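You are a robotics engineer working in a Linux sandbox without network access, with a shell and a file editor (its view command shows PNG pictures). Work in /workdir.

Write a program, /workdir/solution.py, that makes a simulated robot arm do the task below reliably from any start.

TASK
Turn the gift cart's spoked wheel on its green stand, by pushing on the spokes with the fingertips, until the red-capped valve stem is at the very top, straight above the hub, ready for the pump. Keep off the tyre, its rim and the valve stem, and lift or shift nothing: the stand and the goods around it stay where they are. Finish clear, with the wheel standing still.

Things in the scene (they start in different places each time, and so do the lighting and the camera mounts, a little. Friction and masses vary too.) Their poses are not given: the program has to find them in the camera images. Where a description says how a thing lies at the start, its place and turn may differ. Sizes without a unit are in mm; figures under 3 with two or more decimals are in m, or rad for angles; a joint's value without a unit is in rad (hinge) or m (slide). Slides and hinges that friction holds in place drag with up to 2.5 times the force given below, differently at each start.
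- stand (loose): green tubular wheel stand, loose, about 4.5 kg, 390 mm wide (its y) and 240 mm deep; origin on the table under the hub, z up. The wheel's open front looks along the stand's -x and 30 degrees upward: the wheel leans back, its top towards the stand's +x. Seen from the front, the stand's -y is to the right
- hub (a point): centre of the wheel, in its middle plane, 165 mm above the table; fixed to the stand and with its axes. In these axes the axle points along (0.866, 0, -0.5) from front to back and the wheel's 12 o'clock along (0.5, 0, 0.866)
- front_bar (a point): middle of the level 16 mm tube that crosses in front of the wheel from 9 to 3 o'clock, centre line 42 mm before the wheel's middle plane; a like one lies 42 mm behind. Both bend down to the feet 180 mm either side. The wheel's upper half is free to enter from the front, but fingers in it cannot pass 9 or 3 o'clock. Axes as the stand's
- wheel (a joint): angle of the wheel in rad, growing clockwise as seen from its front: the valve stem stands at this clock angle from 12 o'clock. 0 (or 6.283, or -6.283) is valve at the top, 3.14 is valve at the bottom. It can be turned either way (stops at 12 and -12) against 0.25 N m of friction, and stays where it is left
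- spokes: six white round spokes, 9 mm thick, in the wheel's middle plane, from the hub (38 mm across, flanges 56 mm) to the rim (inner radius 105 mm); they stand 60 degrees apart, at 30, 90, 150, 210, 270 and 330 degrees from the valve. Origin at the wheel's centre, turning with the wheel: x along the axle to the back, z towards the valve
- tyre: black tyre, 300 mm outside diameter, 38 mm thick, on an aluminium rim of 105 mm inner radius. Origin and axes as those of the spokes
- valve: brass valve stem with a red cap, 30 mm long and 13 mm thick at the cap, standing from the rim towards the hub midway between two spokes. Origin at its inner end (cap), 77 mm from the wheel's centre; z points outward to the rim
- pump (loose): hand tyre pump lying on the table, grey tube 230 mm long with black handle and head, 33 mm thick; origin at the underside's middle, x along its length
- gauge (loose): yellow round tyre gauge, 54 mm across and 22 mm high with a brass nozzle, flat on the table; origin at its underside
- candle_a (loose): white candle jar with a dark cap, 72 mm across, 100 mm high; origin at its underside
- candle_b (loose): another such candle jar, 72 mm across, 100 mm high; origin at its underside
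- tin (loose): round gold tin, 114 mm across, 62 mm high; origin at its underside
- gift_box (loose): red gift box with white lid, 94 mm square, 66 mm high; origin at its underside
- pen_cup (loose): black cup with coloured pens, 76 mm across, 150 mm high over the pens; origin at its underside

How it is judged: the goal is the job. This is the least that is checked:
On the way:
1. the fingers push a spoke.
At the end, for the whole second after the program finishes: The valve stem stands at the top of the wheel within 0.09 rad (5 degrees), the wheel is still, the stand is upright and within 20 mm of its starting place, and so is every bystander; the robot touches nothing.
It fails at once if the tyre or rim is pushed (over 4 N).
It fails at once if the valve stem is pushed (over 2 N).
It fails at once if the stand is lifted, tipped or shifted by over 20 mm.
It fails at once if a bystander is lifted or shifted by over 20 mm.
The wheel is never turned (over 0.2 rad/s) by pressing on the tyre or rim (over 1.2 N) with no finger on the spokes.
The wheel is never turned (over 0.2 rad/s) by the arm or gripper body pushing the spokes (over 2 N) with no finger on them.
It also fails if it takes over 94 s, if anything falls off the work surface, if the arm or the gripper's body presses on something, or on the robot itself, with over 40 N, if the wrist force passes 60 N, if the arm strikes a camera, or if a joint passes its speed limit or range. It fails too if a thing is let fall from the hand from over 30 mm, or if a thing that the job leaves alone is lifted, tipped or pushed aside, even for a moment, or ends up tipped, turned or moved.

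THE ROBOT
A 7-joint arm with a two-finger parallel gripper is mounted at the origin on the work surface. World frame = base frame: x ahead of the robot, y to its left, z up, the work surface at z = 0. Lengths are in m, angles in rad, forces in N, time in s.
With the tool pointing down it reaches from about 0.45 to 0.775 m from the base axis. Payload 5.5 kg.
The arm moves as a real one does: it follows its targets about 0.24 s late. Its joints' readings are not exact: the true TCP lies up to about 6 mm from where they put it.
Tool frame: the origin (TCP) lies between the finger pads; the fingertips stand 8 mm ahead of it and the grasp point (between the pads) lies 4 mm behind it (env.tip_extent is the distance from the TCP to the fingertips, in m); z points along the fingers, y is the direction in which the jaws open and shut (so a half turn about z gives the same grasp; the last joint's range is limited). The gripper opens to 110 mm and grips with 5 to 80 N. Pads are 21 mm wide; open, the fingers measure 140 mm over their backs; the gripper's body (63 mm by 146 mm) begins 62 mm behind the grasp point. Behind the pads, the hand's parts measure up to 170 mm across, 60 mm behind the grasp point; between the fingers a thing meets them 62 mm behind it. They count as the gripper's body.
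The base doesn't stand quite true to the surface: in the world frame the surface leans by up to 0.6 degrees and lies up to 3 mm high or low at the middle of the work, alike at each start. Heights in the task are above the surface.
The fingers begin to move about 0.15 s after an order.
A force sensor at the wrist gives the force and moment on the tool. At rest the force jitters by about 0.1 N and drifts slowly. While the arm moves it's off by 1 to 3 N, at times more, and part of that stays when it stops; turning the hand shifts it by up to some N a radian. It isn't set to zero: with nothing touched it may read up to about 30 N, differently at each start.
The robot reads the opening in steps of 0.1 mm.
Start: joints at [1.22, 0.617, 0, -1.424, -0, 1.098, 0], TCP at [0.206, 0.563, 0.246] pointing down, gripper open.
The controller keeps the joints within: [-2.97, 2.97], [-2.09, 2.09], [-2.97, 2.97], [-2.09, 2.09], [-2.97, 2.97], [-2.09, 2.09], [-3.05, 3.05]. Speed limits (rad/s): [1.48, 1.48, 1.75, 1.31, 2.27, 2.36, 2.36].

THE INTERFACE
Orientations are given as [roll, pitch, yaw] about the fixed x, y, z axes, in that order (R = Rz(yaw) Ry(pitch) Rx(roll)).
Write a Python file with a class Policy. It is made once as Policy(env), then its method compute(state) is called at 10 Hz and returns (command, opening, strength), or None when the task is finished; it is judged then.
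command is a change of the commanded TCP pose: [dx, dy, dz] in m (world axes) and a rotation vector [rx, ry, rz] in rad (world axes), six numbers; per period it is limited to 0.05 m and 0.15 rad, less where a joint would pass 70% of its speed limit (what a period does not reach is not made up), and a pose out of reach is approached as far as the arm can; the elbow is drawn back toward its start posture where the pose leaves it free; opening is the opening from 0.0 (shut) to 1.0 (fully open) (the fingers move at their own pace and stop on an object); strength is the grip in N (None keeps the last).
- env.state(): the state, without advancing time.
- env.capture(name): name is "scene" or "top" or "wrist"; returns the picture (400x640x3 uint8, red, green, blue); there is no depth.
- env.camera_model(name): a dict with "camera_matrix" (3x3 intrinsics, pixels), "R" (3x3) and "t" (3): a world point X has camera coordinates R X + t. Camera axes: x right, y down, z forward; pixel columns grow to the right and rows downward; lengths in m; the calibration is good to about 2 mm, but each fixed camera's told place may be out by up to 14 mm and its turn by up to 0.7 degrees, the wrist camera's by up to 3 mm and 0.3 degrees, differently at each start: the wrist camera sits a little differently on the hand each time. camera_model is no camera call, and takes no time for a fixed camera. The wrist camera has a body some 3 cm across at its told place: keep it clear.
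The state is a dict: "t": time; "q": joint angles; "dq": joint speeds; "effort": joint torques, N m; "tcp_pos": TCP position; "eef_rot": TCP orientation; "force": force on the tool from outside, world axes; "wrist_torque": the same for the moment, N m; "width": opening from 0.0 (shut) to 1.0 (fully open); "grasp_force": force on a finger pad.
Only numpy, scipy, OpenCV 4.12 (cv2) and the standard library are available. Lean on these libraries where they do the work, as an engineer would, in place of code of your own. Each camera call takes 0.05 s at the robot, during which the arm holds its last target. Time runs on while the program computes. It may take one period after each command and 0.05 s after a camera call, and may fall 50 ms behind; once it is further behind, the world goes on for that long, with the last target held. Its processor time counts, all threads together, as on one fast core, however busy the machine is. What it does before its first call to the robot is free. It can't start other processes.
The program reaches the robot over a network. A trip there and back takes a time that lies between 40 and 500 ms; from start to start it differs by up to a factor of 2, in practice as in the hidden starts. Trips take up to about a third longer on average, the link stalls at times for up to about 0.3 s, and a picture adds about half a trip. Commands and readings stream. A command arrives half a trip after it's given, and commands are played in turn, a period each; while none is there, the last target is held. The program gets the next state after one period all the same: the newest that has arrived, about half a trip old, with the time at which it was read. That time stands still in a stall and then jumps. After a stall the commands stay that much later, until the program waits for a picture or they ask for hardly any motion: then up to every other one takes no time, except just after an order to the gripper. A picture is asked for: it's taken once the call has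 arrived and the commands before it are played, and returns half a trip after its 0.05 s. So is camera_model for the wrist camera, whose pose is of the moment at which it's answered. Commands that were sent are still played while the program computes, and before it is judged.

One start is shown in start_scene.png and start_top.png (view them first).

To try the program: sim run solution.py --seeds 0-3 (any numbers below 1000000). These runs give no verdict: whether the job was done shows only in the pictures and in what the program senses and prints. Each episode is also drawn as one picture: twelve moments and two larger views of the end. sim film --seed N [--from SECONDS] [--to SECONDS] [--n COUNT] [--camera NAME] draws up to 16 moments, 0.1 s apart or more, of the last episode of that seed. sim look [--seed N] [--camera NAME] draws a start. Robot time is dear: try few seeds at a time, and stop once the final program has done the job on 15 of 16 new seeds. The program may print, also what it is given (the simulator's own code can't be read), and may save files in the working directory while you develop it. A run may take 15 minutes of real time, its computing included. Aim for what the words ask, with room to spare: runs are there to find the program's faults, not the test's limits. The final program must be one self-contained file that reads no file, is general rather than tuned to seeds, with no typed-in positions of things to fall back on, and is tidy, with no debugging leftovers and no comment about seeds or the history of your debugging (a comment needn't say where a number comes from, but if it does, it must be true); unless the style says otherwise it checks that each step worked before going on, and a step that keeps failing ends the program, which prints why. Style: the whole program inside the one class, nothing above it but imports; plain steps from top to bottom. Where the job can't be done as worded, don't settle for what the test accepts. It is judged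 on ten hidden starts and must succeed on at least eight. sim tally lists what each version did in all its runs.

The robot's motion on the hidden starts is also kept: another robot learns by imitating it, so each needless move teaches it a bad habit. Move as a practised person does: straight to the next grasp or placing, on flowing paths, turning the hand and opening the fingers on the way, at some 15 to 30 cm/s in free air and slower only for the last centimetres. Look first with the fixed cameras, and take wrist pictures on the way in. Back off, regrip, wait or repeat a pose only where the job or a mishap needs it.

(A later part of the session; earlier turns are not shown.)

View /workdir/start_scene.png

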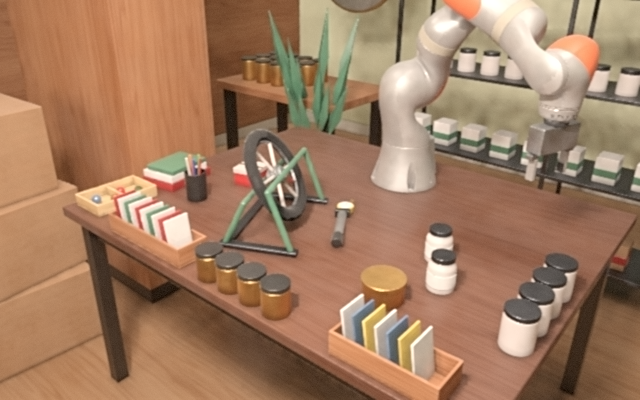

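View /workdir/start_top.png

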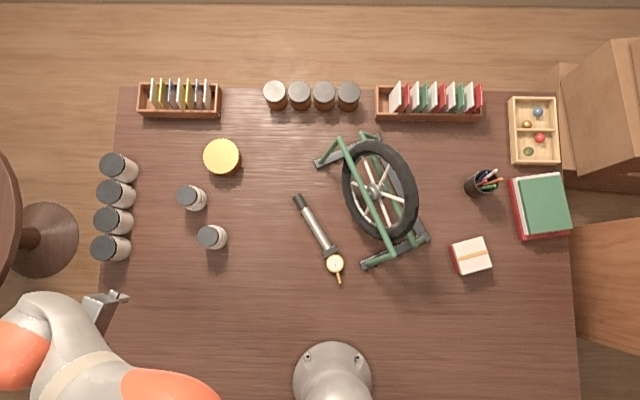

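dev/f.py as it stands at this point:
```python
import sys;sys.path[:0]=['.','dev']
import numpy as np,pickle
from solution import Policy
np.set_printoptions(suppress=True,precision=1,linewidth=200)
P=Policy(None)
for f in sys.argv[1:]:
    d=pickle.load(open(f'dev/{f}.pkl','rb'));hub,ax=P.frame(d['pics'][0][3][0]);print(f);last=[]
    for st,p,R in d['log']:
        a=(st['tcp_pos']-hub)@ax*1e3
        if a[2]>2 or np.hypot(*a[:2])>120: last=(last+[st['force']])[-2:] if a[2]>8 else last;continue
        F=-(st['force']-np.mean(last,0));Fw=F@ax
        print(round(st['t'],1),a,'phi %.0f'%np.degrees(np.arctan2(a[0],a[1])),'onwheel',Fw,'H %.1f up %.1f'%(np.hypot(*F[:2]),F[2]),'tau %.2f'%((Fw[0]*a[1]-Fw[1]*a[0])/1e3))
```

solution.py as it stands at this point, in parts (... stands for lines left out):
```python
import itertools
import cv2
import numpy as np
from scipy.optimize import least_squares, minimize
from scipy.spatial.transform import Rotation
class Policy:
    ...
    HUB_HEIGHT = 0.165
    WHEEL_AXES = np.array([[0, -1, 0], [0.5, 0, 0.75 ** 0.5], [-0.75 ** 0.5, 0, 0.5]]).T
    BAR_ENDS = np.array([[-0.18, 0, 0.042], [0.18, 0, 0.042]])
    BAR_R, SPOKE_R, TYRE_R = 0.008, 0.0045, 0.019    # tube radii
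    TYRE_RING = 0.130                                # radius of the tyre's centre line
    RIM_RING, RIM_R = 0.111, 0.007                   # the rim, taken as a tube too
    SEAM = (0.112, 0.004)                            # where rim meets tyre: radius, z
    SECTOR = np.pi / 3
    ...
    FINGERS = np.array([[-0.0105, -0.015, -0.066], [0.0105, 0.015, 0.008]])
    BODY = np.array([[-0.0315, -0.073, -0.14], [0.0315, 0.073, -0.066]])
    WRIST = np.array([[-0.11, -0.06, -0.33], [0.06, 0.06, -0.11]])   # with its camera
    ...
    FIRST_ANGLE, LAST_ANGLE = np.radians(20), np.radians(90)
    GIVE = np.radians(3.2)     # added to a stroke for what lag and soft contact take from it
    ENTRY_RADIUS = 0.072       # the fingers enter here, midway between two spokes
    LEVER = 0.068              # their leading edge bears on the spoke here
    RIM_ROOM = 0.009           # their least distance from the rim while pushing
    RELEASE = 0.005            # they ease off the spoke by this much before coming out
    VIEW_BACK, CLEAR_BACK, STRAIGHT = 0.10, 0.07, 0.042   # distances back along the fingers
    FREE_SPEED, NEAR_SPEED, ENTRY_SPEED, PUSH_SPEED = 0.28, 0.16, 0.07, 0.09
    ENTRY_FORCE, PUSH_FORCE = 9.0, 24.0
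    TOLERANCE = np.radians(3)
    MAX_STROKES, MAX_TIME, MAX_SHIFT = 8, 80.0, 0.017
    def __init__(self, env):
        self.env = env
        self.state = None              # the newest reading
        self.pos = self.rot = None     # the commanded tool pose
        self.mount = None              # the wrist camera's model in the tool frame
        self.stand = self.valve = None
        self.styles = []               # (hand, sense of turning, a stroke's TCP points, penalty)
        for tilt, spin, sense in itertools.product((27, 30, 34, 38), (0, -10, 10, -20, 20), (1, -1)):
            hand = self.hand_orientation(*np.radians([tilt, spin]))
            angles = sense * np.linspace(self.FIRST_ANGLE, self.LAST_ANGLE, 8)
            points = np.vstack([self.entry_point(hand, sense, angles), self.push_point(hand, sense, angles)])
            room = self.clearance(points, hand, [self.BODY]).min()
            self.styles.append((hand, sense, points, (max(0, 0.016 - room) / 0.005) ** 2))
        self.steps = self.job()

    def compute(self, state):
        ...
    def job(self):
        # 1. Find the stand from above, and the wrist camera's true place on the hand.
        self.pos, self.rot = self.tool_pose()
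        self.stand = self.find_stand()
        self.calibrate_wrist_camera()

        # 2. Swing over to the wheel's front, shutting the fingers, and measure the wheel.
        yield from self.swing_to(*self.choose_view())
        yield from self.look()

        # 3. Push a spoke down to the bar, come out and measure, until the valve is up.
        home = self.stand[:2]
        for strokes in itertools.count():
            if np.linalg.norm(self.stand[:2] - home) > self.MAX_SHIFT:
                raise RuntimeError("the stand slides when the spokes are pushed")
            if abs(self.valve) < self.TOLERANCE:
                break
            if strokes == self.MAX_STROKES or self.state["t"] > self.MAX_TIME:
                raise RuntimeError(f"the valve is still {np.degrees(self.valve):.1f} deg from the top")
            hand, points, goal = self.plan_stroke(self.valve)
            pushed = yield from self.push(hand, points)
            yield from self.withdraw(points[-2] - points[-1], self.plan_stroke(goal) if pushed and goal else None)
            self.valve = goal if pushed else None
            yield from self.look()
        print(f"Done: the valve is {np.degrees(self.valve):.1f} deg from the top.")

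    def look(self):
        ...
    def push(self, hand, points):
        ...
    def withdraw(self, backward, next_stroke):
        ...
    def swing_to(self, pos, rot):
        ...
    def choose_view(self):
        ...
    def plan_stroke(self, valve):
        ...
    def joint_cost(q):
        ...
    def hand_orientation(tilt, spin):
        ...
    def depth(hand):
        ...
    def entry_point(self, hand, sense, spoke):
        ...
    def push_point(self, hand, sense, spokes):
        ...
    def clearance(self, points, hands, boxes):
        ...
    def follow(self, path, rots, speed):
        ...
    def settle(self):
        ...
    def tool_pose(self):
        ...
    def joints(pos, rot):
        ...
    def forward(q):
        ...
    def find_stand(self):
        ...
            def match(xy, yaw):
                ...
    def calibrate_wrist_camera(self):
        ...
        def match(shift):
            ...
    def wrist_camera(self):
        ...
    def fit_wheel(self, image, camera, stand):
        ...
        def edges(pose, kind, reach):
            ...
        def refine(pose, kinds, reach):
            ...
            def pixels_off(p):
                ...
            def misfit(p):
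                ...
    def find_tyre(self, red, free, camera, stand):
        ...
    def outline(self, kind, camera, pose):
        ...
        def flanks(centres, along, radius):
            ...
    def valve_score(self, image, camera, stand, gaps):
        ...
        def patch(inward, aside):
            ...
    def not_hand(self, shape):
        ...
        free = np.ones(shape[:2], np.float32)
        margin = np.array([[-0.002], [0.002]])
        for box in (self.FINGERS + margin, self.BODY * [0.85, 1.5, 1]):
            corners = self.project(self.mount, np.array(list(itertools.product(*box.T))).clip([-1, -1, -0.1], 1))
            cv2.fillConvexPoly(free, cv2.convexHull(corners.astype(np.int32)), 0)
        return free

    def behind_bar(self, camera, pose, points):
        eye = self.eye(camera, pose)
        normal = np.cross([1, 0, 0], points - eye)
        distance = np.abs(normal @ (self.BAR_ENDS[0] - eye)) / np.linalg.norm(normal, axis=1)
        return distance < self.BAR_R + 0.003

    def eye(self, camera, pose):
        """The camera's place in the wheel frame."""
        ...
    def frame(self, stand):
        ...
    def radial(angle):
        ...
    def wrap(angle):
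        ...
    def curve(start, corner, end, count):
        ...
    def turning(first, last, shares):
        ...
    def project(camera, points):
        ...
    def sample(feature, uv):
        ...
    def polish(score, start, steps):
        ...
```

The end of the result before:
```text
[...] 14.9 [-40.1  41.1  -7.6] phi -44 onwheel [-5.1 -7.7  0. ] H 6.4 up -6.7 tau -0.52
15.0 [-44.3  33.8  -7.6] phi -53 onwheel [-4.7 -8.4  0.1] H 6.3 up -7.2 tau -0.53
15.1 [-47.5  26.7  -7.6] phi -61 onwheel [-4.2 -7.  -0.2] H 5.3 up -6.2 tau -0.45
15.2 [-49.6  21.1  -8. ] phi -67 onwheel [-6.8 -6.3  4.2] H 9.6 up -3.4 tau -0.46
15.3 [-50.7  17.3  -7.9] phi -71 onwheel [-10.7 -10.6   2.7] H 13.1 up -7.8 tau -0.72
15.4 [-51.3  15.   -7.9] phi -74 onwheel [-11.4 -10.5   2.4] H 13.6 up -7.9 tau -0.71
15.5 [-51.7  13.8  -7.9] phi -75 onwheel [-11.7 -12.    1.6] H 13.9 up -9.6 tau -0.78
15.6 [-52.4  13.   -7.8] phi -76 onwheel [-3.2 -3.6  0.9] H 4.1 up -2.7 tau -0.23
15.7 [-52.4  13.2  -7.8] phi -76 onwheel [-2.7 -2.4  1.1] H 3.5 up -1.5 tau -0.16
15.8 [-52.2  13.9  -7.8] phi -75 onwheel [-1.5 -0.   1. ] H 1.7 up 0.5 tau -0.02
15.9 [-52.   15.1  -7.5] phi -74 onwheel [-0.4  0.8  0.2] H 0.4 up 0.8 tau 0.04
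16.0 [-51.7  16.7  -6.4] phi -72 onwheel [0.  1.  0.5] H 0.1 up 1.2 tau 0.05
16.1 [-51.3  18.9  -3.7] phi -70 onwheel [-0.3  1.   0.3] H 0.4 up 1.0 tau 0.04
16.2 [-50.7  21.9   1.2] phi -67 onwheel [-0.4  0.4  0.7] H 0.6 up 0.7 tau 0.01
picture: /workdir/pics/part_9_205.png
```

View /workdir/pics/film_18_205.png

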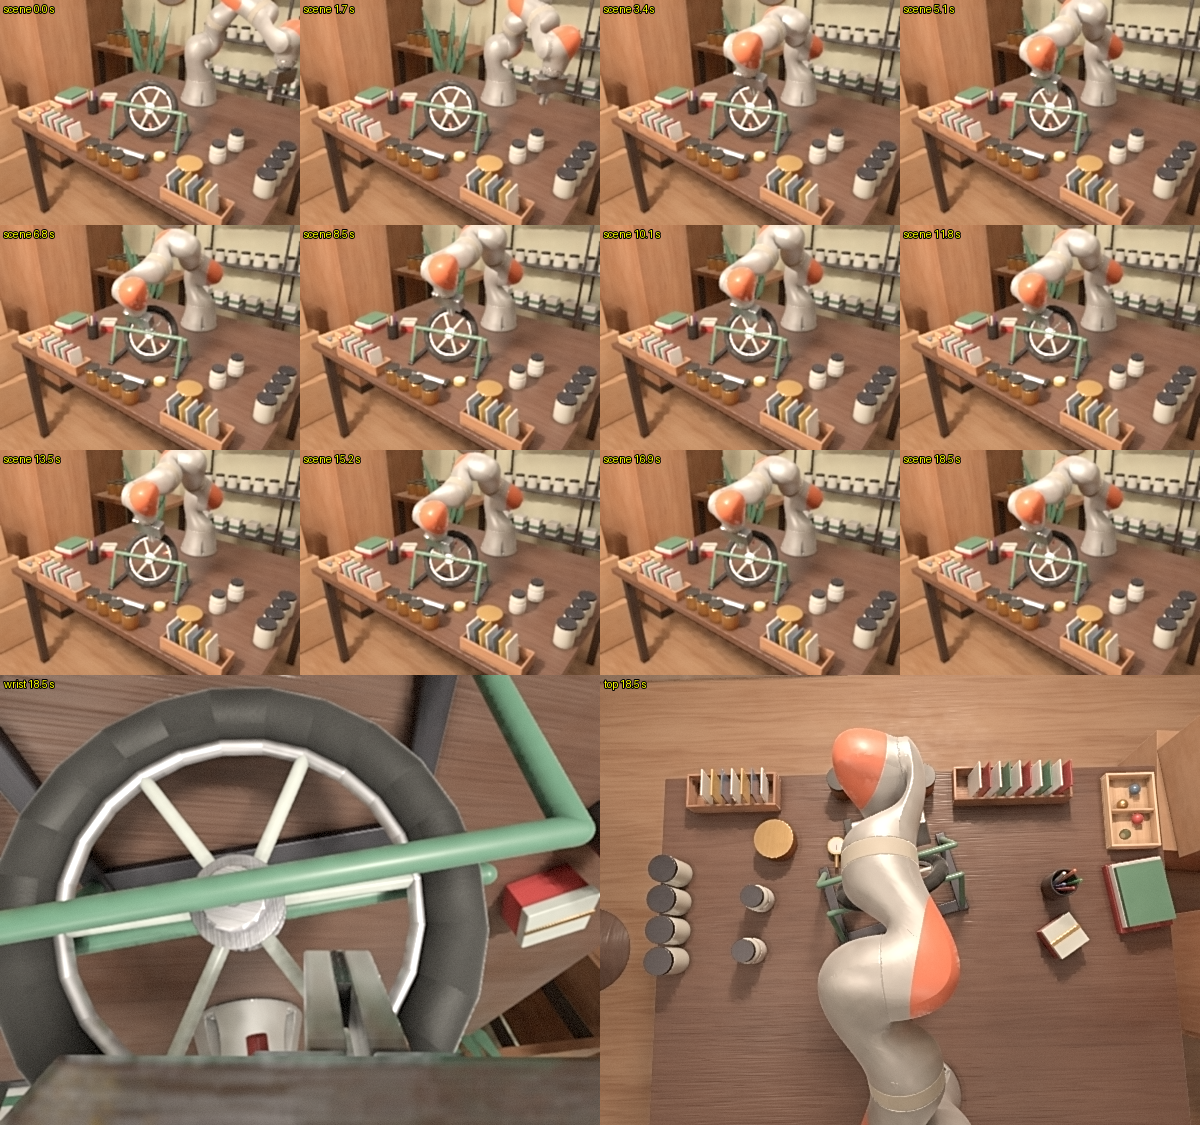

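```bash
cd /workdir; python3 - <<'E'
s=open('solution.py').read()
def rep(a,b):
    global s
    assert s.count(a)==1,a
    s=s.replace(a,b)
rep('''            self.styles.append((hand, sense, points, (max(0, 0.016 - room) / 0.005) ** 2))
''','''            # Spun against the wheel, the fingers end the stroke on their inner edge and push harder.
            penalty = (max(0, 0.016 - room) / 0.005) ** 2 + 0.15 * max(0, sense * spin)
            self.styles.append((hand, sense, points, penalty))
''')
rep("9.0, 24.0","9.0, 28.0")
rep('''            if np.linalg.norm(self.stand[:2] - home) > self.MAX_SHIFT:''','''            shift = np.linalg.norm(self.stand[:2] - home)
            if shift > self.MAX_SHIFT:''')
rep('''        print(f"Done: the valve is {np.degrees(self.valve):.1f} deg from the top.")''','''        print(f"Done in {strokes} strokes: the valve is {np.degrees(self.valve):.1f} deg from the top, "
              f"the stand {1000 * shift:.0f} mm from where it was.")''')
rep('''            yield from self.withdraw(points[-2] - points[-1], self.plan_stroke(goal) if pushed and goal else None)
''','''            next_stroke = self.plan_stroke(goal) if pushed and goal else None
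            yield from self.withdraw(points[-2] - points[-1], next_stroke)
''')
open('solution.py','w').write(s)
E
sed -n 1,275p solution.py; awk 'length>110' solution.py; OMP_NUM_THREADS=1 python3 dev/dry.py 2 | awk 'NR<32'
```

```text
import itertools

import cv2
import numpy as np
from scipy.optimize import least_squares, minimize
from scipy.spatial.transform import Rotation


class Policy:
    """Turns the spoked wheel with the shut fingers until its valve is at the top.

    Wheel frame: origin at the hub, x to 3 o'clock, y to 12 o'clock, z out of the front.
    Clock angles grow clockwise. A stand pose is (hub x, y, z, yaw, two small leans).
    A hand orientation is a matrix in the wheel frame. Units: m, rad, s, N.
    """

    HUB_HEIGHT = 0.165
    WHEEL_AXES = np.array([[0, -1, 0], [0.5, 0, 0.75 ** 0.5], [-0.75 ** 0.5, 0, 0.5]]).T
    BAR_ENDS = np.array([[-0.18, 0, 0.042], [0.18, 0, 0.042]])
    BAR_R, SPOKE_R, TYRE_R = 0.008, 0.0045, 0.019    # tube radii
    TYRE_RING = 0.130                                # radius of the tyre's centre line
    RIM_RING, RIM_R = 0.111, 0.007                   # the rim, taken as a tube too
    SEAM = (0.112, 0.004)                            # where rim meets tyre: radius, z
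    SECTOR = np.pi / 3

    # Boxes (low corner, high corner) in the tool frame.
    FINGERS = np.array([[-0.0105, -0.015, -0.066], [0.0105, 0.015, 0.008]])
    BODY = np.array([[-0.0315, -0.073, -0.14], [0.0315, 0.073, -0.066]])
    WRIST = np.array([[-0.11, -0.06, -0.33], [0.06, 0.06, -0.11]])   # with its camera

    # Spokes are pushed only on their way down from the top to the bar. There the push
    # partly presses the stand onto the table; a level push across the top can slide it.
    FIRST_ANGLE, LAST_ANGLE = np.radians(20), np.radians(90)
    GIVE = np.radians(3.2)     # added to a stroke for what lag and soft contact take from it
    ENTRY_RADIUS = 0.072       # the fingers enter here, midway between two spokes
    LEVER = 0.068              # their leading edge bears on the spoke here
    RIM_ROOM = 0.009           # their least distance from the rim while pushing
    RELEASE = 0.005            # they ease off the spoke by this much before coming out
    VIEW_BACK, CLEAR_BACK, STRAIGHT = 0.10, 0.07, 0.042   # distances back along the fingers
    FREE_SPEED, NEAR_SPEED, ENTRY_SPEED, PUSH_SPEED = 0.28, 0.16, 0.07, 0.09
    ENTRY_FORCE, PUSH_FORCE = 9.0, 28.0
    TOLERANCE = np.radians(3)
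    MAX_STROKES, MAX_TIME, MAX_SHIFT = 8, 80.0, 0.017

    def __init__(self, env):
        self.env = env
        self.state = None              # the newest reading
        self.pos = self.rot = None     # the commanded tool pose
        self.mount = None              # the wrist camera's model in the tool frame
        self.stand = self.valve = None
        self.styles = []               # (hand, sense of turning, a stroke's TCP points, penalty)
        for tilt, spin, sense in itertools.product((27, 30, 34, 38), (0, -10, 10, -20, 20), (1, -1)):
            hand = self.hand_orientation(*np.radians([tilt, spin]))
            angles = sense * np.linspace(self.FIRST_ANGLE, self.LAST_ANGLE, 8)
            points = np.vstack([self.entry_point(hand, sense, angles), self.push_point(hand, sense, angles)])
            room = self.clearance(points, hand, [self.BODY]).min()
            # Spun against the wheel, the fingers end the stroke on their inner edge and push harder.
            penalty = (max(0, 0.016 - room) / 0.005) ** 2 + 0.15 * max(0, sense * spin)
            self.styles.append((hand, sense, points, penalty))
        self.steps = self.job()

    def compute(self, state):
        self.state = state
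        try:
            command = next(self.steps, None)
        except RuntimeError as why:
            print("Stopped:", why)
            return None
        return None if command is None else (command, 0.0, 20.0)

    # ------------------------------------------------------------------ the job

    def job(self):
        # 1. Find the stand from above, and the wrist camera's true place on the hand.
        self.pos, self.rot = self.tool_pose()
        self.stand = self.find_stand()
        self.calibrate_wrist_camera()

        # 2. Swing over to the wheel's front, shutting the fingers, and measure the wheel.
        yield from self.swing_to(*self.choose_view())
        yield from self.look()

        # 3. Push a spoke down to the bar, come out and measure, until the valve is up.
        home = self.stand[:2]
        for strokes in itertools.count():
            shift = np.linalg.norm(self.stand[:2] - home)
            if shift > self.MAX_SHIFT:
                raise RuntimeError("the stand slides when the spokes are pushed")
            if abs(self.valve) < self.TOLERANCE:
                break
            if strokes == self.MAX_STROKES or self.state["t"] > self.MAX_TIME:
                raise RuntimeError(f"the valve is still {np.degrees(self.valve):.1f} deg from the top")
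            hand, points, goal = self.plan_stroke(self.valve)
            pushed = yield from self.push(hand, points)
            next_stroke = self.plan_stroke(goal) if pushed and goal else None
            yield from self.withdraw(points[-2] - points[-1], next_stroke)
            self.valve = goal if pushed else None
            yield from self.look()
        print(f"Done in {strokes} strokes: the valve is {np.degrees(self.valve):.1f} deg from the top, "
              f"the stand {1000 * shift:.0f} mm from where it was.")

    def look(self):
        """Measure stand and valve from the wrist; if unsure, look again from a little higher."""
        views = []
        for attempt in range(3):
            if attempt:
                higher = self.pos + self.frame(self.stand)[1] @ [0, 0.03, 0.01]
                yield from self.follow(np.linspace(self.pos, higher, 10), self.rot, self.NEAR_SPEED)
            yield from self.settle()
            image = self.env.capture("wrist")
            camera = self.wrist_camera()
            fit = self.fit_wheel(image, camera, self.stand)
            if fit is None:
                continue
            self.stand, phase = fit
            views.append((image, camera, self.stand))
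            gaps = phase + self.SECTOR * np.arange(6)
            # A cap that is out of sight is where it was pushed to, or else behind the bar.
            if self.valve is None:
                likely = self.behind_bar(camera, self.stand, 0.083 * self.radial(gaps))
            else:
                likely = np.abs(self.wrap(gaps - self.valve)) < 0.2
            score = 0.3 * likely + sum(self.valve_score(*view, gaps) for view in views)
            second, best = np.sort(score)[-2:]
            if best - second > 0.2:
                self.valve = self.wrap(gaps[score.argmax()])
                return
        raise RuntimeError("the wheel and its valve cannot be made out from the wrist")

    def push(self, hand, points):
        """Enter at the first point and sweep along the rest. False if something was in the way."""
        hub, axes = self.frame(self.stand)
        rot = axes @ hand
        out = -rot[:, 2]
        arc = hub + points @ axes.T
        mouth = arc[0] + self.STRAIGHT * out
        corner = mouth + 0.5 * max(0.0, (self.pos - mouth) @ out) * out
        path = np.vstack([self.curve(self.pos, corner, mouth, 30),
                          np.linspace(mouth, arc[0], 15)[1:], arc[1:]])
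        speed = np.r_[np.full(30, self.NEAR_SPEED), np.full(14, self.ENTRY_SPEED),
                      np.full(len(arc) - 1, self.PUSH_SPEED)]
        speed[np.linalg.norm(path - path[-1], axis=1) < 0.006] *= 0.4
        rots = self.turning(self.rot, rot, np.minimum(np.arange(len(path)) / 24, 1))
        rest_force = self.state["force"]
        for command in itertools.chain(self.follow(path, rots, speed), [np.zeros(6)] * 2):
            yield command
            here, force = self.state["tcp_pos"], np.linalg.norm(self.state["force"] - rest_force)
            entering = (here - arc[0]) @ out > 0.008 and np.linalg.norm(np.cross(here - arc[0], out)) < 0.006
            if force > (self.ENTRY_FORCE if entering else self.PUSH_FORCE):
                print(f"Met {force:.0f} N: coming out to look again.")
                yield from self.follow(np.linspace(self.pos, here, 10), self.rot, self.NEAR_SPEED)
                return False
        return True

    def withdraw(self, backward, next_stroke):
        """Ease off the spoke and draw straight out, on to the next gap's front if there is one."""
        hub, axes = self.frame(self.stand)
        out = -self.rot[:, 2]
        loose = self.pos + self.RELEASE * axes @ backward / np.linalg.norm(backward)
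        mouth, clear = loose + self.STRAIGHT * out, loose + self.CLEAR_BACK * out
        goal, rot = clear, self.rot
        if next_stroke:
            hand, points, _ = next_stroke
            rot = axes @ hand
            goal = hub + axes @ points[0] - self.CLEAR_BACK * rot[:, 2]
        path = np.vstack([self.pos, np.linspace(loose, mouth, 14)[:-1], self.curve(mouth, clear, goal, 30)])
        speed = np.interp(np.arange(len(path)), [1, 2, 10], [0.02, 0.04, self.NEAR_SPEED])
        share = np.r_[np.zeros(14), np.linspace(0, 1, 30)]
        yield from self.follow(path, self.turning(self.rot, rot, share), speed)

    def swing_to(self, pos, rot):
        """One sweep of the joints to a pose, arched just enough to clear the wheel."""
        u = np.linspace(0, 1, 70)
        first, last = self.joints(self.pos, self.rot), self.joints(pos, rot)
        flat, rots = self.forward(first + np.outer(1 - (1 - u) ** 2, last - first))
        flat += np.outer(1 - u, self.pos - flat[0])
        hub, axes = self.frame(self.stand)
        for lift in np.arange(0, 0.5, 0.04):
            path = flat + np.outer(2 * u * (1 - u), [0, 0, lift])
            room = self.clearance((path - hub) @ axes, axes.T @ rots,
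                                  (self.FINGERS, self.BODY, self.WRIST))
            if room.min() > min(0.05, room[-1] - 0.005) and path[:, 2].min() > 0.21:
                break
        else:
            raise RuntimeError("there is no clear way to the wheel's front")
        yield from self.follow(path, rots, self.FREE_SPEED)

    # ------------------------------------------------------------------ planning

    def choose_view(self):
        """A reachable pose before the wheel, the hand already turned as the strokes need it."""
        hub, axes = self.frame(self.stand)
        options = []
        for (hand, _, points, penalty), (_, _, mirrored, other) in zip(self.styles[::2], self.styles[1::2]):
            rot = axes @ hand
            reach = self.joint_cost(self.joints(hub + np.array([points, mirrored]) @ axes.T, rot))
            stroke_cost = reach.mean() + (penalty + other) / 2
            for side, height in itertools.product((0, -0.03, 0.03), (0, 0.03, 0.06)):
                pos = hub + axes @ [side, height, 0] - self.VIEW_BACK * rot[:, 2]
                cost = self.joint_cost(self.joints(pos, rot)) + 10 * (abs(side) + height)
                options.append((cost + 0.5 * stroke_cost, pos, rot))
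        return min(options, key=lambda option: option[0])[1:]

    def plan_stroke(self, valve):
        """The next stroke: (hand, TCP points in the wheel frame, valve angle after it).

        The last stroke takes the spoke 90 deg ahead of the valve down to the bar, and those
        before it take spokes further ahead, so the fingers never share a gap with the valve.
        The wheel goes the long way round only if the arm cannot reach the other side.
        """
        hub, axes = self.frame(self.stand)
        options = []
        for hand, sense, points, penalty in self.styles:
            rot = axes @ hand
            inside = hub + points @ axes.T
            q = self.joints(np.vstack([inside, inside - self.CLEAR_BACK * rot[:, 2]]), rot)
            q[:, 6] = self.state["q"][6] + self.wrap(q[:, 6] - self.state["q"][6])
            turn = Rotation.from_matrix(rot @ self.rot.T).magnitude()
            left = (-sense * valve) % (2 * np.pi)
            more = max(0, int(np.ceil((left + self.FIRST_ANGLE - self.LAST_ANGLE) / self.SECTOR)))
            if more < 5:
                cost = self.joint_cost(q).max() + penalty + 2 * left + 3 * more + 3 * turn
                options.append((cost, hand, sense, self.LAST_ANGLE - left + more * self.SECTOR, more))
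        cost, hand, sense, start, more = min(options, key=lambda option: option[0])
        if cost > 45:
            raise RuntimeError("the arm cannot reach into the wheel where it stands")
        angles = np.linspace(start - np.radians(4), self.LAST_ANGLE + self.GIVE, 40)
        points = np.vstack([self.entry_point(hand, sense, sense * start),
                            self.push_point(hand, sense, sense * angles)])
        return hand, points, -sense * more * self.SECTOR

    @staticmethod
    def joint_cost(q):
        """Penalty for an elbow folded or stretched, and a wrist straight or near its limits."""
        q = np.degrees(q)
        excess = [(-q[..., 3] - 115) / 2, (q[..., 3] + 40) / 8, (q[..., 5] - 112) / 3,
                  (14 - q[..., 5]) / 6, (np.abs(q[..., 6]) - 160) / 10]
        return (np.maximum(0, excess) ** 2).sum(0) + 20 * (q[..., 3] < -119)

    @staticmethod
    def hand_orientation(tilt, spin):
        """Fingers tilted down from the axle, camera below them, the whole spun about the axle."""
        square_on = np.array([[0, 1, 0], [1, 0, 0], [0, 0, -1]])
        return Rotation.from_euler("ZX", [spin, -tilt]).as_matrix() @ square_on

    @staticmethod
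    def depth(hand):
        """From the spokes' plane to the TCP, such that the tips are 9 mm past any contact."""
        return (0.001 + 0.015 * np.tan(np.arccos(-hand[2, 2]))) * hand[:, 2]

    def entry_point(self, hand, sense, spoke):
        """The TCP in the middle of the gap behind a spoke."""
        return self.ENTRY_RADIUS * self.radial(spoke - sense * self.SECTOR / 2) + self.depth(hand)

    def push_point(self, hand, sense, spokes):
        """The TCP with the fingers against a spoke, for each of its clock angles.

        The leading edge keeps to one spot on the spoke, as rubbing would drag the stand.
        """
        outward, onward = self.radial(spokes), sense * self.radial(spokes + np.pi / 2)
        edges = (self.FINGERS[1, :2] * [[-1, sense], [1, sense], [1, -sense], [-1, -sense]]) @ hand[:, :2].T
        edges -= np.outer(edges[:, 2] / hand[2, 2], hand[:, 2])   # where they cross the plane
        out, on = outward @ edges.T, onward @ edges.T
        behind = on.max(1) + self.SPOKE_R * np.hypot(1, onward @ hand[:, 2] / hand[2, 2])
        limit = self.RIM_RING - (self.RIM_R + self.RIM_ROOM) / -hand[2, 2]
        within_rim = (np.sqrt(limit ** 2 - (on - behind[:, None]) ** 2) - out).min(1)
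        along = np.minimum(within_rim, self.LEVER - out[:, 0])
        return along[:, None] * outward - behind[:, None] * onward + self.depth(hand)

    def clearance(self, points, hands, boxes):
        """Distance of the hand from tyre, rim and front bar, at poses in the wheel frame."""
        ring = self.radial(np.linspace(-np.pi, np.pi, 90))
        centres = np.vstack([self.TYRE_RING * ring, self.RIM_RING * ring, np.linspace(*self.BAR_ENDS, 60)])
        radii = np.repeat([self.TYRE_R, self.RIM_R, self.BAR_R], [90, 90, 60])
        local = (centres - points[:, None]) @ hands
            return np.vstack([centres + radius * normal, centres - radius * normal]), np.vstack([normal, -normal])
            corners = self.project(self.mount, np.array(list(itertools.product(*box.T))).clip([-1, -1, -0.1], 1))
5 0.581 0 v 122 t 3.9 11.3 q4 -116.0 -82.0 q6 11.0 63.0 q7 162.0 cl [45. 13.  9. 38. 10.] zmax 0.29 [(30, -20, 0, -74), (30, -20, -1, -74)] 
29 0.587 -2 v -158 t 3.5 14.7 q4 -116.0 -82.0 q6 9.0 63.0 q7 169.0 cl [57. 12. 14. 38. 10.] zmax 0.28 [(30, 10, 24, 76), (30, 10, 0, 76), (30, 10, 0, 76)] 
3 0.638 -4 v -144 t 3.4 14.6 q4 -115.0 -82.0 q6 9.0 63.0 q7 166.0 cl [50. 12. 14. 44. 10.] zmax 0.28 [(27, 10, 38, 75), (27, 10, 0, 75), (27, 10, 0, 75)] 
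7 0.669 4 v 132 t 3.9 14.9 q4 -108.0 -82.0 q6 11.0 63.0 q7 169.0 cl [41. 12. 14. 44. 10.] zmax 0.28 [(27, -10, -50, -75), (27, -10, 0, -75), (27, -10, 0, -75)] 
37 0.608 5 v -113 t 3.8 11.6 q4 -115.0 -82.0 q6 15.0 63.0 q7 156.0 cl [48. 11. 13. 44. 10.] zmax 0.28 [(27, -10, 6, 78), (27, -10, 0, 78)] 
0 0.643 9 v -161 t 3.8 15.2 q4 -113.0 -82.0 q6 14.0 63.0 q7 155.0 cl [49. 12. 18. 44. 10.] zmax 0.28 [(27, 0, 19, 78), (27, 0, 0, 78), (27, 0, 0, 78)] 
19 0.596 11 v 106 t 3.6 11.1 q4 -114.0 -82.0 q6 10.0 63.0 q7 159.0 cl [73. 11. 14. 38. 10.] zmax 0.33 [(30, 0, -14, -78), (30, 0, 0, -78)] 
12 0.559 -11 v 153 t 3.2 14.4 q4 -116.0 -82.0 q6 14.0 63.0 q7 151.0 cl [48. 11. 14. 38. 10.] zmax 0.3 [(30, 0, -28, -78), (30, 0, 0, -78), (30, 0, 0, -78)] 
55 0.676 -12 v 146 t 3.3 14.4 q4 -105.0 -82.0 q6 18.0 63.0 q7 150.0 cl [44. 12. 18. 44. 10.] zmax 0.28 [(27, 0, -35, -78), (27, 0, 0, -78), (27, 0, 0, -78)] 
64 0.594 -12 v 148 t 3.1 14.2 q4 -115.0 -82.0 q6 14.0 63.0 q7 143.0 cl [46. 12. 18. 44. 10.] zmax 0.28 [(27, 0, -33, -78), (27, 0, 0, -78), (27, 0, 0, -78)] 
14 0.555 -19 v 141 t 3.0 14.4 q4 -114.0 -82.0 q6 23.0 63.0 q7 131.0 cl [61. 11. 13. 44. 10.] zmax 0.3 [(27, 10, -41, -78), (27, 10, 0, -78), (27, 10, 0, -78)] 
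13 0.681 -20 v -155 t 2.9 14.2 q4 -103.0 -82.0 q6 16.0 63.0 q7 135.0 cl [49. 12. 18. 44. 10.] zmax 0.28 [(27, 0, 26, 78), (27, 0, 0, 78), (27, 0, 0, 78)] 
50 0.63 21 v -178 t 3.6 15.1 q4 -111.0 -82.0 q6 22.0 63.0 q7 128.0 cl [45. 12. 18. 44. 10.] zmax 0.31 [(27, 0, 2, 78), (27, 0, 0, 78), (27, 0, 0, 78)] 
74 0.554 -23 v -114 t 3.5 10.9 q4 -116.0 -82.0 q6 23.0 63.0 q7 134.0 cl [68. 11.  9. 29. 10.] zmax 0.28 [(34, 10, 7, 76), (34, 10, 0, 76)] 
1 0.599 -32 v -99 t 3.4 10.7 q4 -115.0 -82.0 q6 20.0 63.0 q7 109.0 cl [43. 12. 18. 44. 10.] zmax 0.28 [(27, 0, 22, 78), (27, 0, 0, 78)] 
6 0.589 32 v -138 t 3.5 14.6 q4 -113.0 -82.0 q6 28.0 63.0 q7 108.0 cl [46. 12. 18. 44. 10.] zmax 0.33 [(27, 0, 44, 78), (27, 0, 0, 78), (27, 0, 0, 78)] 
77 0.523 33 v 145 t 3.6 14.5 q4 -115.0 -82.0 q6 34.0 64.0 q7 123.0 cl [47. 11.  9. 29. 10.] zmax 0.35 [(34, -20, -39, -74), (34, -20, -1, -74), (34, -20, -1, -74)] 
8 0.591 37 v 116 t 3.3 10.9 q4 -116.0 -82.0 q6 24.0 63.0 q7 102.0 cl [42. 12. 18. 44. 10.] zmax 0.33 [(27, 0, -4, -78), (27, 0, 0, -78)] 
76 0.609 -39 v 174 t 3.4 14.8 q4 -106.0 -82.0 q6 34.0 63.0 q7 102.0 cl [43. 12. 18. 44. 10.] zmax 0.28 [(27, 0, -6, -78), (27, 0, 0, -78), (27, 0, 0, -78)] 
59 0.536 39 v -98 t 3.4 10.8 q4 -116.0 -82.0 q6 31.0 63.0 q7 97.0 cl [49. 12. 18. 44. 10.] zmax 0.35 [(27, 0, 23, 78), (27, 0, 0, 78)] 
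18 0.541 -39 v 134 t 3.0 14.3 q4 -113.0 -82.0 q6 38.0 63.0 q7 109.0 cl [45. 10. 14. 38. 10.] zmax 0.28 [(30, 10, -48, -78), (30, 10, 0, -78), (30, 10, 0, -78)] 
53 0.57 -40 v 128 t 2.9 10.7 q4 -114.0 -82.0 q6 32.0 63.0 q7 98.0 cl [44. 11. 18. 44. 10.] zmax 0.28 [(27, 0, 8, -78), (27, 0, 0, -78)] 
39 0.597 -42 v 134 t 3.2 14.3 q4 -109.0 -82.0 q6 35.0 63.0 q7 97.0 cl [50. 12. 18. 44. 10.] zmax 0.28 [(27, 0, -48, -78), (27, 0, 0, -78), (27, 0, 0, -78)] 
11 0.615 43 v -172 t 3.3 14.8 q4 -103.0 -82.0 q6 37.0 63.0 q7 99.0 cl [49. 12. 18. 44. 10.] zmax 0.34 [(27, 0, 7, 78), (27, 0, 0, 78), (27, 0, 0, 78)] 
78 0.519 -44 v 161 t 3.5 15.0 q4 -112.0 -82.0 q6 41.0 63.0 q7 103.0 cl [48. 10. 14. 38. 10.] zmax 0.28 [(30, 10, -19, -78), (30, 10, 0, -78), (30, 10, 0, -78)] 
28 0.509 50 v 153 t 3.3 18.6 q4 -109.0 -82.0 q6 44.0 67.0 q7 98.0 cl [40. 10. 14. 38. 10.] zmax 0.35 [(30, -10, 34, 78), (30, -10, 0, 78), (30, -10, 0, 78), (30, -10, 0, 78)] 
44 0.56 -52 v -178 t 2.7 14.3 q4 -109.0 -82.0 q6 41.0 63.0 q7 86.0 cl [44. 12. 18. 44. 10.] zmax 0.28 [(27, 0, 2, -78), (27, 0, 0, -78), (27, 0, 0, -78)] 
35 0.511 -53 v -149 t 2.9 13.9 q4 -116.0 -82.0 q6 38.0 63.0 q7 102.0 cl [47. 11.  9. 29. 10.] zmax 0.28 [(34, 10, 34, 76), (34, 10, 0, 76), (34, 10, 0, 76)] 
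48 0.578 -54 v 143 t 3.4 14.5 q4 -104.0 -82.0 q6 43.0 63.0 q7 86.0 cl [45. 12. 18. 44. 10.] zmax 0.28 [(27, 0, -39, -78), (27, 0, 0, -78), (27, 0, 0, -78)] 
72 0.458 56 v 147 t 3.6 19.0 q4 -115.0 -82.0 q6 46.0 78.0 q7 97.0 cl [47. 10. 14. 38. 10.] zmax 0.36 [(30, -10, 28, 78), (30, -10, 0, 78), (30, -10, 0, 78), (30, -10, 0, 78)] 
34 0.602 61 v 156 t 3.2 14.5 q4 -105.0 -82.0 q6 42.0 70.0 q7 83.0 cl [48. 12. 18. 44. 10.] zmax 0.36 [(27, 0, -25, -78), (27, 0, 0, -78), (27, 0, 0, -78)]
```

```bash
cd /workdir; python3 - <<'E'
s=open('solution.py').read()
def rep(a,b):
    global s
    assert s.count(a)==1,a
    s=s.replace(a,b)
rep('''            return np.vstack([centres + radius * normal, centres - radius * normal]), np.vstack([normal, -normal])
''','''            both = np.vstack([normal, -normal])
            return np.vstack([centres, centres]) + radius * both, both
''')
rep('''            corners = self.project(self.mount, np.array(list(itertools.product(*box.T))).clip([-1, -1, -0.1], 1))
            cv2.fillConvexPoly(free, cv2.convexHull(corners.astype(np.int32)), 0)
''','''            corners = np.array(list(itertools.product(*box.T)))
            corners[:, 2] = np.maximum(corners[:, 2], -0.1)   # only what lies ahead of the camera
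            cv2.fillConvexPoly(free, cv2.convexHull(self.project(self.mount, corners).astype(np.int32)), 0)
''')
rep('''    def behind_bar(self, camera, pose, points):
''','''    def behind_bar(self, camera, pose, points):
        """Which points of the wheel the front bar hides, or nearly hides."""
''')
open('solution.py','w').write(s)
E
sim run solution.py --seeds 300-307
```

```text
seed 300: ran (19.43 s, 0.76 s of it while the program computed)
  peaks (forces smoothed over 0.04 s; joint_speed as a share of its limit): {'wrist_N': 12.19, 'joint_speed': 0.38}
  printed:
    Done in 3 strokes: the valve is 0.3 deg from the top, the stand 1 mm from where it was.
seed 301: ran (15.35 s, 0.5 s of it while the program computed)
  peaks (forces smoothed over 0.04 s; joint_speed as a share of its limit): {'wrist_N': 12.66, 'joint_speed': 0.35}
  printed:
    Done in 2 strokes: the valve is -0.6 deg from the top, the stand 1 mm from where it was.
seed 302: ran (18.82 s, 0.62 s of it while the program computed)
  peaks (forces smoothed over 0.04 s; joint_speed as a share of its limit): {'wrist_N': 15.14, 'joint_speed': 0.31}
  printed:
    Done in 3 strokes: the valve is 1.2 deg from the top, the stand 2 mm from where it was.
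seed 303: ran (15.13 s, 0.61 s of it while the program computed)
  peaks (forces smoothed over 0.04 s; joint_speed as a share of its limit): {'wrist_N': 12.4, 'joint_speed': 0.35}
  printed:
    Done in 2 strokes: the valve is 0.1 deg from the top, the stand 1 mm from where it was.
seed 304: ran (18.45 s, 0.78 s of it while the program computed)
  peaks (forces smoothed over 0.04 s; joint_speed as a share of its limit): {'wrist_N': 13.12, 'joint_speed': 0.27}
  printed:
    Done in 3 strokes: the valve is -1.3 deg from the top, the stand 0 mm from where it was.
seed 305: ran (14.85 s, 0.36 s of it while the program computed)
  peaks (forces smoothed over 0.04 s; joint_speed as a share of its limit): {'wrist_N': 15.4, 'joint_speed': 0.36}
  printed:
    Done in 2 strokes: the valve is 2.3 deg from the top, the stand 1 mm from where it was.
seed 306: ran (14.24 s, 0.62 s of it while the program computed)
  peaks (forces smoothed over 0.04 s; joint_speed as a share of its limit): {'wrist_N': 7.07, 'joint_speed': 0.39}
  printed:
    Done in 2 strokes: the valve is 1.0 deg from the top, the stand 1 mm from where it was.
seed 307: ran (18.24 s, 0.32 s of it while the program computed)
  peaks (forces smoothed over 0.04 s; joint_speed as a share of its limit): {'wrist_N': 8.79, 'joint_speed': 0.35}
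  printed:
    Done in 3 strokes: the valve is -0.8 deg from the top, the stand 1 mm from where it was.
seed 300 drawn, picture: /workdir/pics/film_26_300.png
seed 301 drawn, picture: /workdir/pics/film_26_301.png
seed 302 drawn, picture: /workdir/pics/film_26_302.png
seed 303 drawn, picture: /workdir/pics/film_26_303.png
seed 304 drawn, picture: /workdir/pics/film_26_304.png
seed 305 drawn, picture: /workdir/pics/film_26_305.png
seed 306 drawn, picture: /workdir/pics/film_26_306.png
seed 307 drawn, picture: /workdir/pics/film_26_307.png
8 run
```

```bash
cd /workdir; sim run solution.py --seeds 308-315; python3 -c "
import cv2,numpy as np,glob
Z=[]
for s in range(300,316):
    I=cv2.imread(sorted(glob.glob(f'pics/film_*_{s}.png'))[-1])[675:];z=np.hstack([cv2.resize(I[:,:600],(280,210)),cv2.resize(I[60:330,730:1090],(280,210))]);cv2.putText(z,str(s),(5,200),0,.6,(0,255,255),2);Z.append(z)
cv2.imwrite('dev/o.png',np.vstack([np.hstack((Z+[0*z]*2)[k:k+3]) for k in range(0,18,3)]))"
```

View /workdir/dev/o.png

```text
seed 308: ran (19.04 s, 0.56 s of it while the program computed)
  peaks (forces smoothed over 0.04 s; joint_speed as a share of its limit): {'wrist_N': 14.8, 'joint_speed': 0.37}
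  printed:
    Done in 3 strokes: the valve is -0.5 deg from the top, the stand 1 mm from where it was.
seed 309: ran (18.6 s, 0.81 s of it while the program computed)
  peaks (forces smoothed over 0.04 s; joint_speed as a share of its limit): {'wrist_N': 9.05, 'joint_speed': 0.27}
  printed:
    Done in 3 strokes: the valve is 0.1 deg from the top, the stand 1 mm from where it was.
seed 310: ran (18.89 s, 0.72 s of it while the program computed)
  peaks (forces smoothed over 0.04 s; joint_speed as a share of its limit): {'wrist_N': 9.48, 'joint_speed': 0.23}
  printed:
    Done in 3 strokes: the valve is -0.7 deg from the top, the stand 1 mm from where it was.
seed 311: ran (14.42 s, 0.46 s of it while the program computed)
  peaks (forces smoothed over 0.04 s; joint_speed as a share of its limit): {'wrist_N': 13.0, 'joint_speed': 0.31}
  printed:
    Done in 2 strokes: the valve is 1.4 deg from the top, the stand 1 mm from where it was.
seed 312: ran (18.98 s, 0.37 s of it while the program computed)
  peaks (forces smoothed over 0.04 s; joint_speed as a share of its limit): {'wrist_N': 10.56, 'joint_speed': 0.36}
  printed:
    Done in 3 strokes: the valve is 1.6 deg from the top, the stand 1 mm from where it was.
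seed 313: ran (19.19 s, 0.57 s of it while the program computed)
  peaks (forces smoothed over 0.04 s; joint_speed as a share of its limit): {'wrist_N': 11.29, 'joint_speed': 0.37}
  printed:
    Done in 3 strokes: the valve is -1.4 deg from the top, the stand 3 mm from where it was.
seed 314: ran (19.12 s, 0.77 s of it while the program computed)
  peaks (forces smoothed over 0.04 s; joint_speed as a share of its limit): {'wrist_N': 9.23, 'joint_speed': 0.24}
  printed:
    Done in 3 strokes: the valve is -1.0 deg from the top, the stand 1 mm from where it was.
seed 315: ran (34.8 s, 1.05 s of it while the program computed)
  peaks (forces smoothed over 0.04 s; joint_speed as a share of its limit): {'wrist_N': 14.85, 'joint_speed': 0.48}
  printed:
    Stopped: the valve is still -4.1 deg from the top
seed 308 drawn, picture: /workdir/pics/film_34_308.png
seed 309 drawn, picture: /workdir/pics/film_34_309.png
seed 310 drawn, picture: /workdir/pics/film_34_310.png
seed 311 drawn, picture: /workdir/pics/film_34_311.png
seed 312 drawn, picture: /workdir/pics/film_34_312.png
seed 313 drawn, picture: /workdir/pics/film_34_313.png
seed 314 drawn, picture: /workdir/pics/film_34_314.png
seed 315 drawn, picture: /workdir/pics/film_34_315.png
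8 run
```

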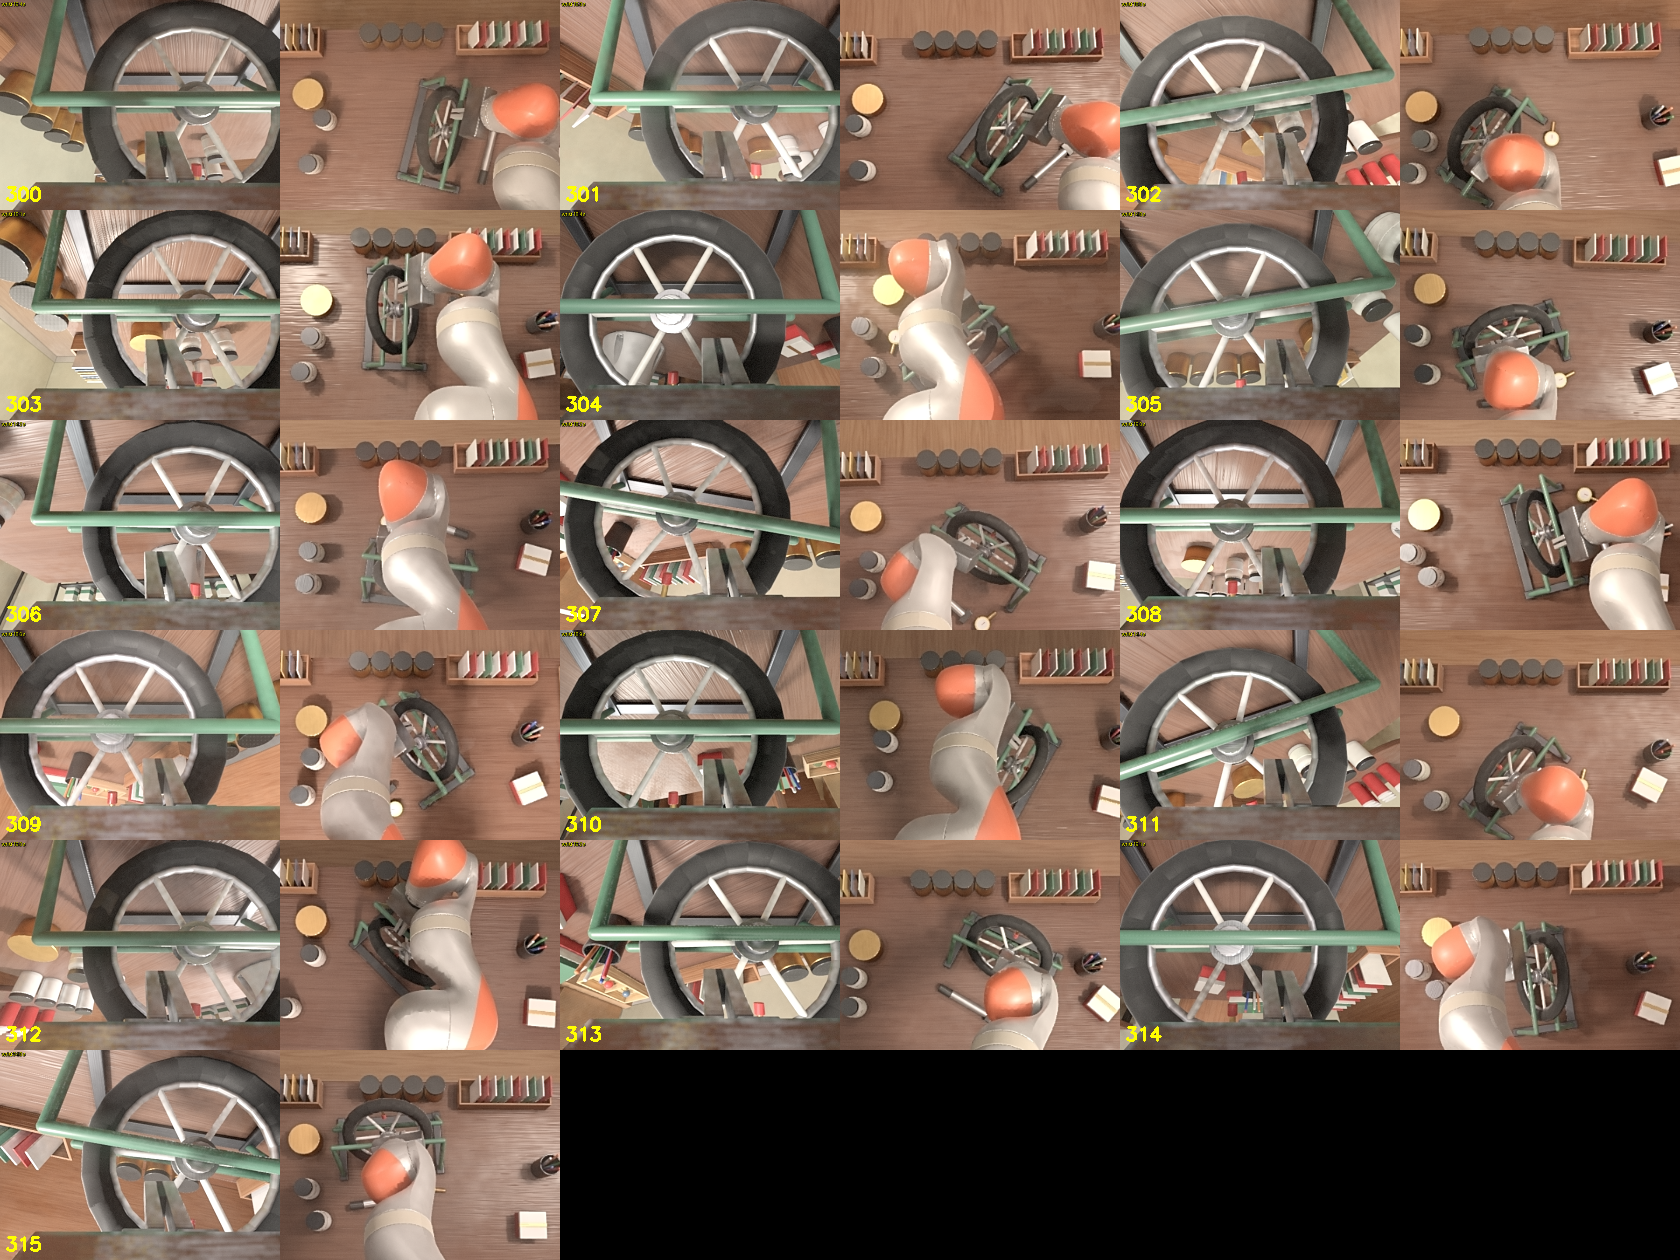

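```bash
cd /workdir; python3 - <<'E'
s=open('solution.py').read()
def rep(a,b):
    global s
    assert s.count(a)==1,a
    s=s.replace(a,b)
rep("    GIVE = np.radians(3.2)     # added to a stroke for what lag and soft contact take from it\n","    GIVE, MAX_GIVE = np.radians(3.4), np.radians(9)   # added to a stroke for what it falls short\n")
rep("        self.stand = self.valve = None\n","        self.stand = self.valve = None\n        self.give = {1: self.GIVE, -1: self.GIVE}   # by sense of turning\n")
rep("hand, points, goal = self.plan_stroke(self.valve)","hand, points, sense, goal = self.plan_stroke(self.valve)")
rep('''            yield from self.look()
        print(''','''            yield from self.look()
            if pushed:   # strokes all end at the same spot, so each one's error corrects the next
                short = sense * self.wrap(goal - self.valve)
                self.give[sense] = np.clip(self.give[sense] + short, 0, self.MAX_GIVE)
        print(''')
rep("hand, points, _ = next_stroke","hand, points = next_stroke[:2]")
rep("(hand, TCP points in the wheel frame, valve angle after it)","(hand, TCP points in the wheel frame, sense, valve angle after it)")
rep("self.LAST_ANGLE + self.GIVE","self.LAST_ANGLE + self.give[sense]")
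rep("return hand, points, -sense * more","return hand, points, sense, -sense * more")
open('solution.py','w').write(s)
E
cat solution.py dev/tail.py > dev/try.py; sim run dev/try.py --seeds 315 | tee dev/l.txt; python3 dev/f.py $(grep -o 'r_[0-9]*_[-0-9]*' dev/l.txt)
```

```text
seed 315: ran (14.12 s, 0.29 s of it while the program computed)
  peaks (forces smoothed over 0.04 s; joint_speed as a share of its limit): {'wrist_N': 15.41, 'joint_speed': 0.48}
  printed:
    coarse [0.682 0.114 0.165 0.075] file r_681_4
    mount [-0.9  0.9  0.1]
    t 3.9 fit [695.8 123.8 166.8] [ 4.8 -0.   0.1] 18.4 [0.  0.  0.  0.  0.6 0. ] lost 0.2 mm 0.1 deg
    push valve -101.6 tilt 27 spin 10 20 -> 76
    t 8.5 fit [694.5 123.9 166.5] [ 4.6 -0.1  0.1] 54.6 [0.  0.  0.  0.  0.9 0. ] lost 0.3 mm 0.0 deg
    push valve -65.4 tilt 27 spin 10 -5 -> 80
    t 12.7 fit [694.2 124.5 165.7] [4.4 0.1 0.1] -0.5 [0. 0. 0. 0. 0. 0.] lost 0.3 mm 0.0 deg
    Done in 2 strokes: the valve is -0.5 deg from the top, the stand 2 mm from where it was.
    q4min -104 q6 14..63 |q7| 167 |q3| 3
seed 315 drawn, picture: /workdir/pics/film_35_315.png
1 run
r_681_4
5.5 [23.2 67.2 -1. ] phi 19 onwheel [ 0.4 -1.1  0.8] H 1.3 up -0.6 tau 0.05
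5.6 [25.6 62.3 -4.5] phi 22 onwheel [ 0.5 -0.3 -0.1] H 0.5 up -0.3 tau 0.04
5.7 [29.7 56.7 -6.3] phi 28 onwheel [-0.4 -0.1 -0.4] H 0.5 up -0.3 tau -0.02
5.8 [34.3 50.8 -7.2] phi 34 onwheel [  8.  -11.1  -4.9] H 8.1 up -12.1 tau 0.79
5.9 [38.8 44.7 -7.7] phi 41 onwheel [  3.2 -10.1  -3.3] H 3.8 up -10.4 tau 0.53
6.0 [43.2 37.4 -7.9] phi 49 onwheel [  1.7 -10.6  -2.7] H 3.4 up -10.5 tau 0.52
6.1 [46.7 29.9 -8. ] phi 57 onwheel [ -0.4 -10.6  -2.2] H 3.4 up -10.3 tau 0.48
6.2 [49.  23.9 -8.1] phi 64 onwheel [ 1.2 -8.8  6. ] H 9.7 up -4.6 tau 0.46
6.3 [50.3 19.6 -8.1] phi 69 onwheel [  3.7 -10.9   4.3] H 9.8 up -7.3 tau 0.62
6.4 [51.  17.2 -8.1] phi 71 onwheel [  5.4 -12.    1.9] H 9.3 up -9.5 tau 0.71
6.5 [51.3 15.9 -8.1] phi 73 onwheel [  5.9 -13.    2.5] H 10.4 up -10.0 tau 0.76
6.6 [51.7 15.  -8. ] phi 74 onwheel [  4.8 -11.5   0.5] H 7.8 up -9.7 tau 0.67
6.7 [51.6 15.1 -8. ] phi 74 onwheel [ 4.5 -9.9  1.5] H 7.7 up -7.8 tau 0.58
6.8 [51.6 15.3 -7.9] phi 73 onwheel [ 2.9 -5.3  2.9] H 6.0 up -3.2 tau 0.32
6.9 [51.5 16.1 -7.7] phi 73 onwheel [ 1.6 -1.   4.2] H 4.5 up 1.2 tau 0.08
7.0 [51.4 17.2 -6.7] phi 71 onwheel [ 0.1 -0.   0.9] H 0.8 up 0.4 tau 0.00
7.1 [51.1 19.  -4.2] phi 70 onwheel [-0.1  0.1  0.5] H 0.4 up 0.3 tau -0.01
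7.2 [50.6 21.7  0.5] phi 67 onwheel [-0.5  0.2  0.8] H 0.8 up 0.6 tau -0.02
9.7 [-6.  70.4 -0.2] phi -5 onwheel [0.6 0.5 0.2] H 0.6 up 0.5 tau 0.05
9.8 [-2.  69.3 -3.5] phi -2 onwheel [-0.1  0.1  0.2] H 0.2 up 0.2 tau -0.01
9.9 [ 4.2 67.9 -5.2] phi 4 onwheel [-0.3 -0.2 -0.1] H 0.3 up -0.2 tau -0.02
10.0 [10.6 65.6 -6.1] phi 9 onwheel [12.4 -4.9 -5.2] H 12.6 up -6.9 tau 0.87
10.1 [17.3 62.4 -6.5] phi 16 onwheel [ 8.3 -5.5  1. ] H 9.1 up -4.3 tau 0.62
10.2 [24.4 57.8 -6.7] phi 23 onwheel [ 5.8 -7.2  0.6] H 7.1 up -5.9 tau 0.51
10.3 [30.8 52.4 -6.8] phi 30 onwheel [ 4.3 -7.9  0.4] H 6.0 up -6.6 tau 0.47
10.4 [36.5 46.  -6.9] phi 38 onwheel [ 4.3 -8.6  0.9] H 6.7 up -7.1 tau 0.51
10.5 [41.3 39.  -6.9] phi 47 onwheel [  2.4 -10.2   1.4] H 6.7 up -8.2 tau 0.51
10.6 [45.3 31.4 -7. ] phi 55 onwheel [  0.8 -10.1   1.2] H 6.1 up -8.2 tau 0.49
10.7 [48.2 24.2 -7.1] phi 63 onwheel [ 1.7 -9.1  6.6] H 10.4 up -4.6 tau 0.48
10.8 [50.  18.4 -7. ] phi 70 onwheel [  4.6 -12.3   0.8] H 8.2 up -10.2 tau 0.70
10.9 [51.  14.6 -6.9] phi 74 onwheel [ 2.9 -8.6  1.3] H 6.1 up -6.9 tau 0.48
11.0 [51.7 12.4 -7. ] phi 76 onwheel [  5.9 -13.2   0.8] H 9.4 up -11.0 tau 0.75
11.1 [52.  11.1 -7. ] phi 78 onwheel [  6.  -13.9   0.6] H 9.5 up -11.8 tau 0.79
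11.2 [52.1 10.6 -7. ] phi 79 onwheel [  6.1 -13.9   0.8] H 9.8 up -11.7 tau 0.79
11.3 [52.1 10.6 -7. ] phi 79 onwheel [  6.  -12.6   1.1] H 9.4 up -10.4 tau 0.72
11.4 [52.1 11.  -6.9] phi 78 onwheel [ 5.2 -8.8  2.4] H 8.3 up -6.4 tau 0.52
11.5 [52.  11.7 -6.7] phi 77 onwheel [ 4.1 -3.7  4.7] H 7.2 up -0.8 tau 0.24
11.6 [52.  12.7 -5.7] phi 76 onwheel [ 0.1 -0.7  4.2] H 4.0 up 1.5 tau 0.04
11.7 [51.8 14.4 -3.1] phi 74 onwheel [-0.8  0.1  2.1] H 2.0 up 1.1 tau -0.02
11.8 [51.4 16.9  1.5] phi 72 onwheel [-0.6 -0.4  0.6] H 1.0 up -0.1 tau 0.01
```

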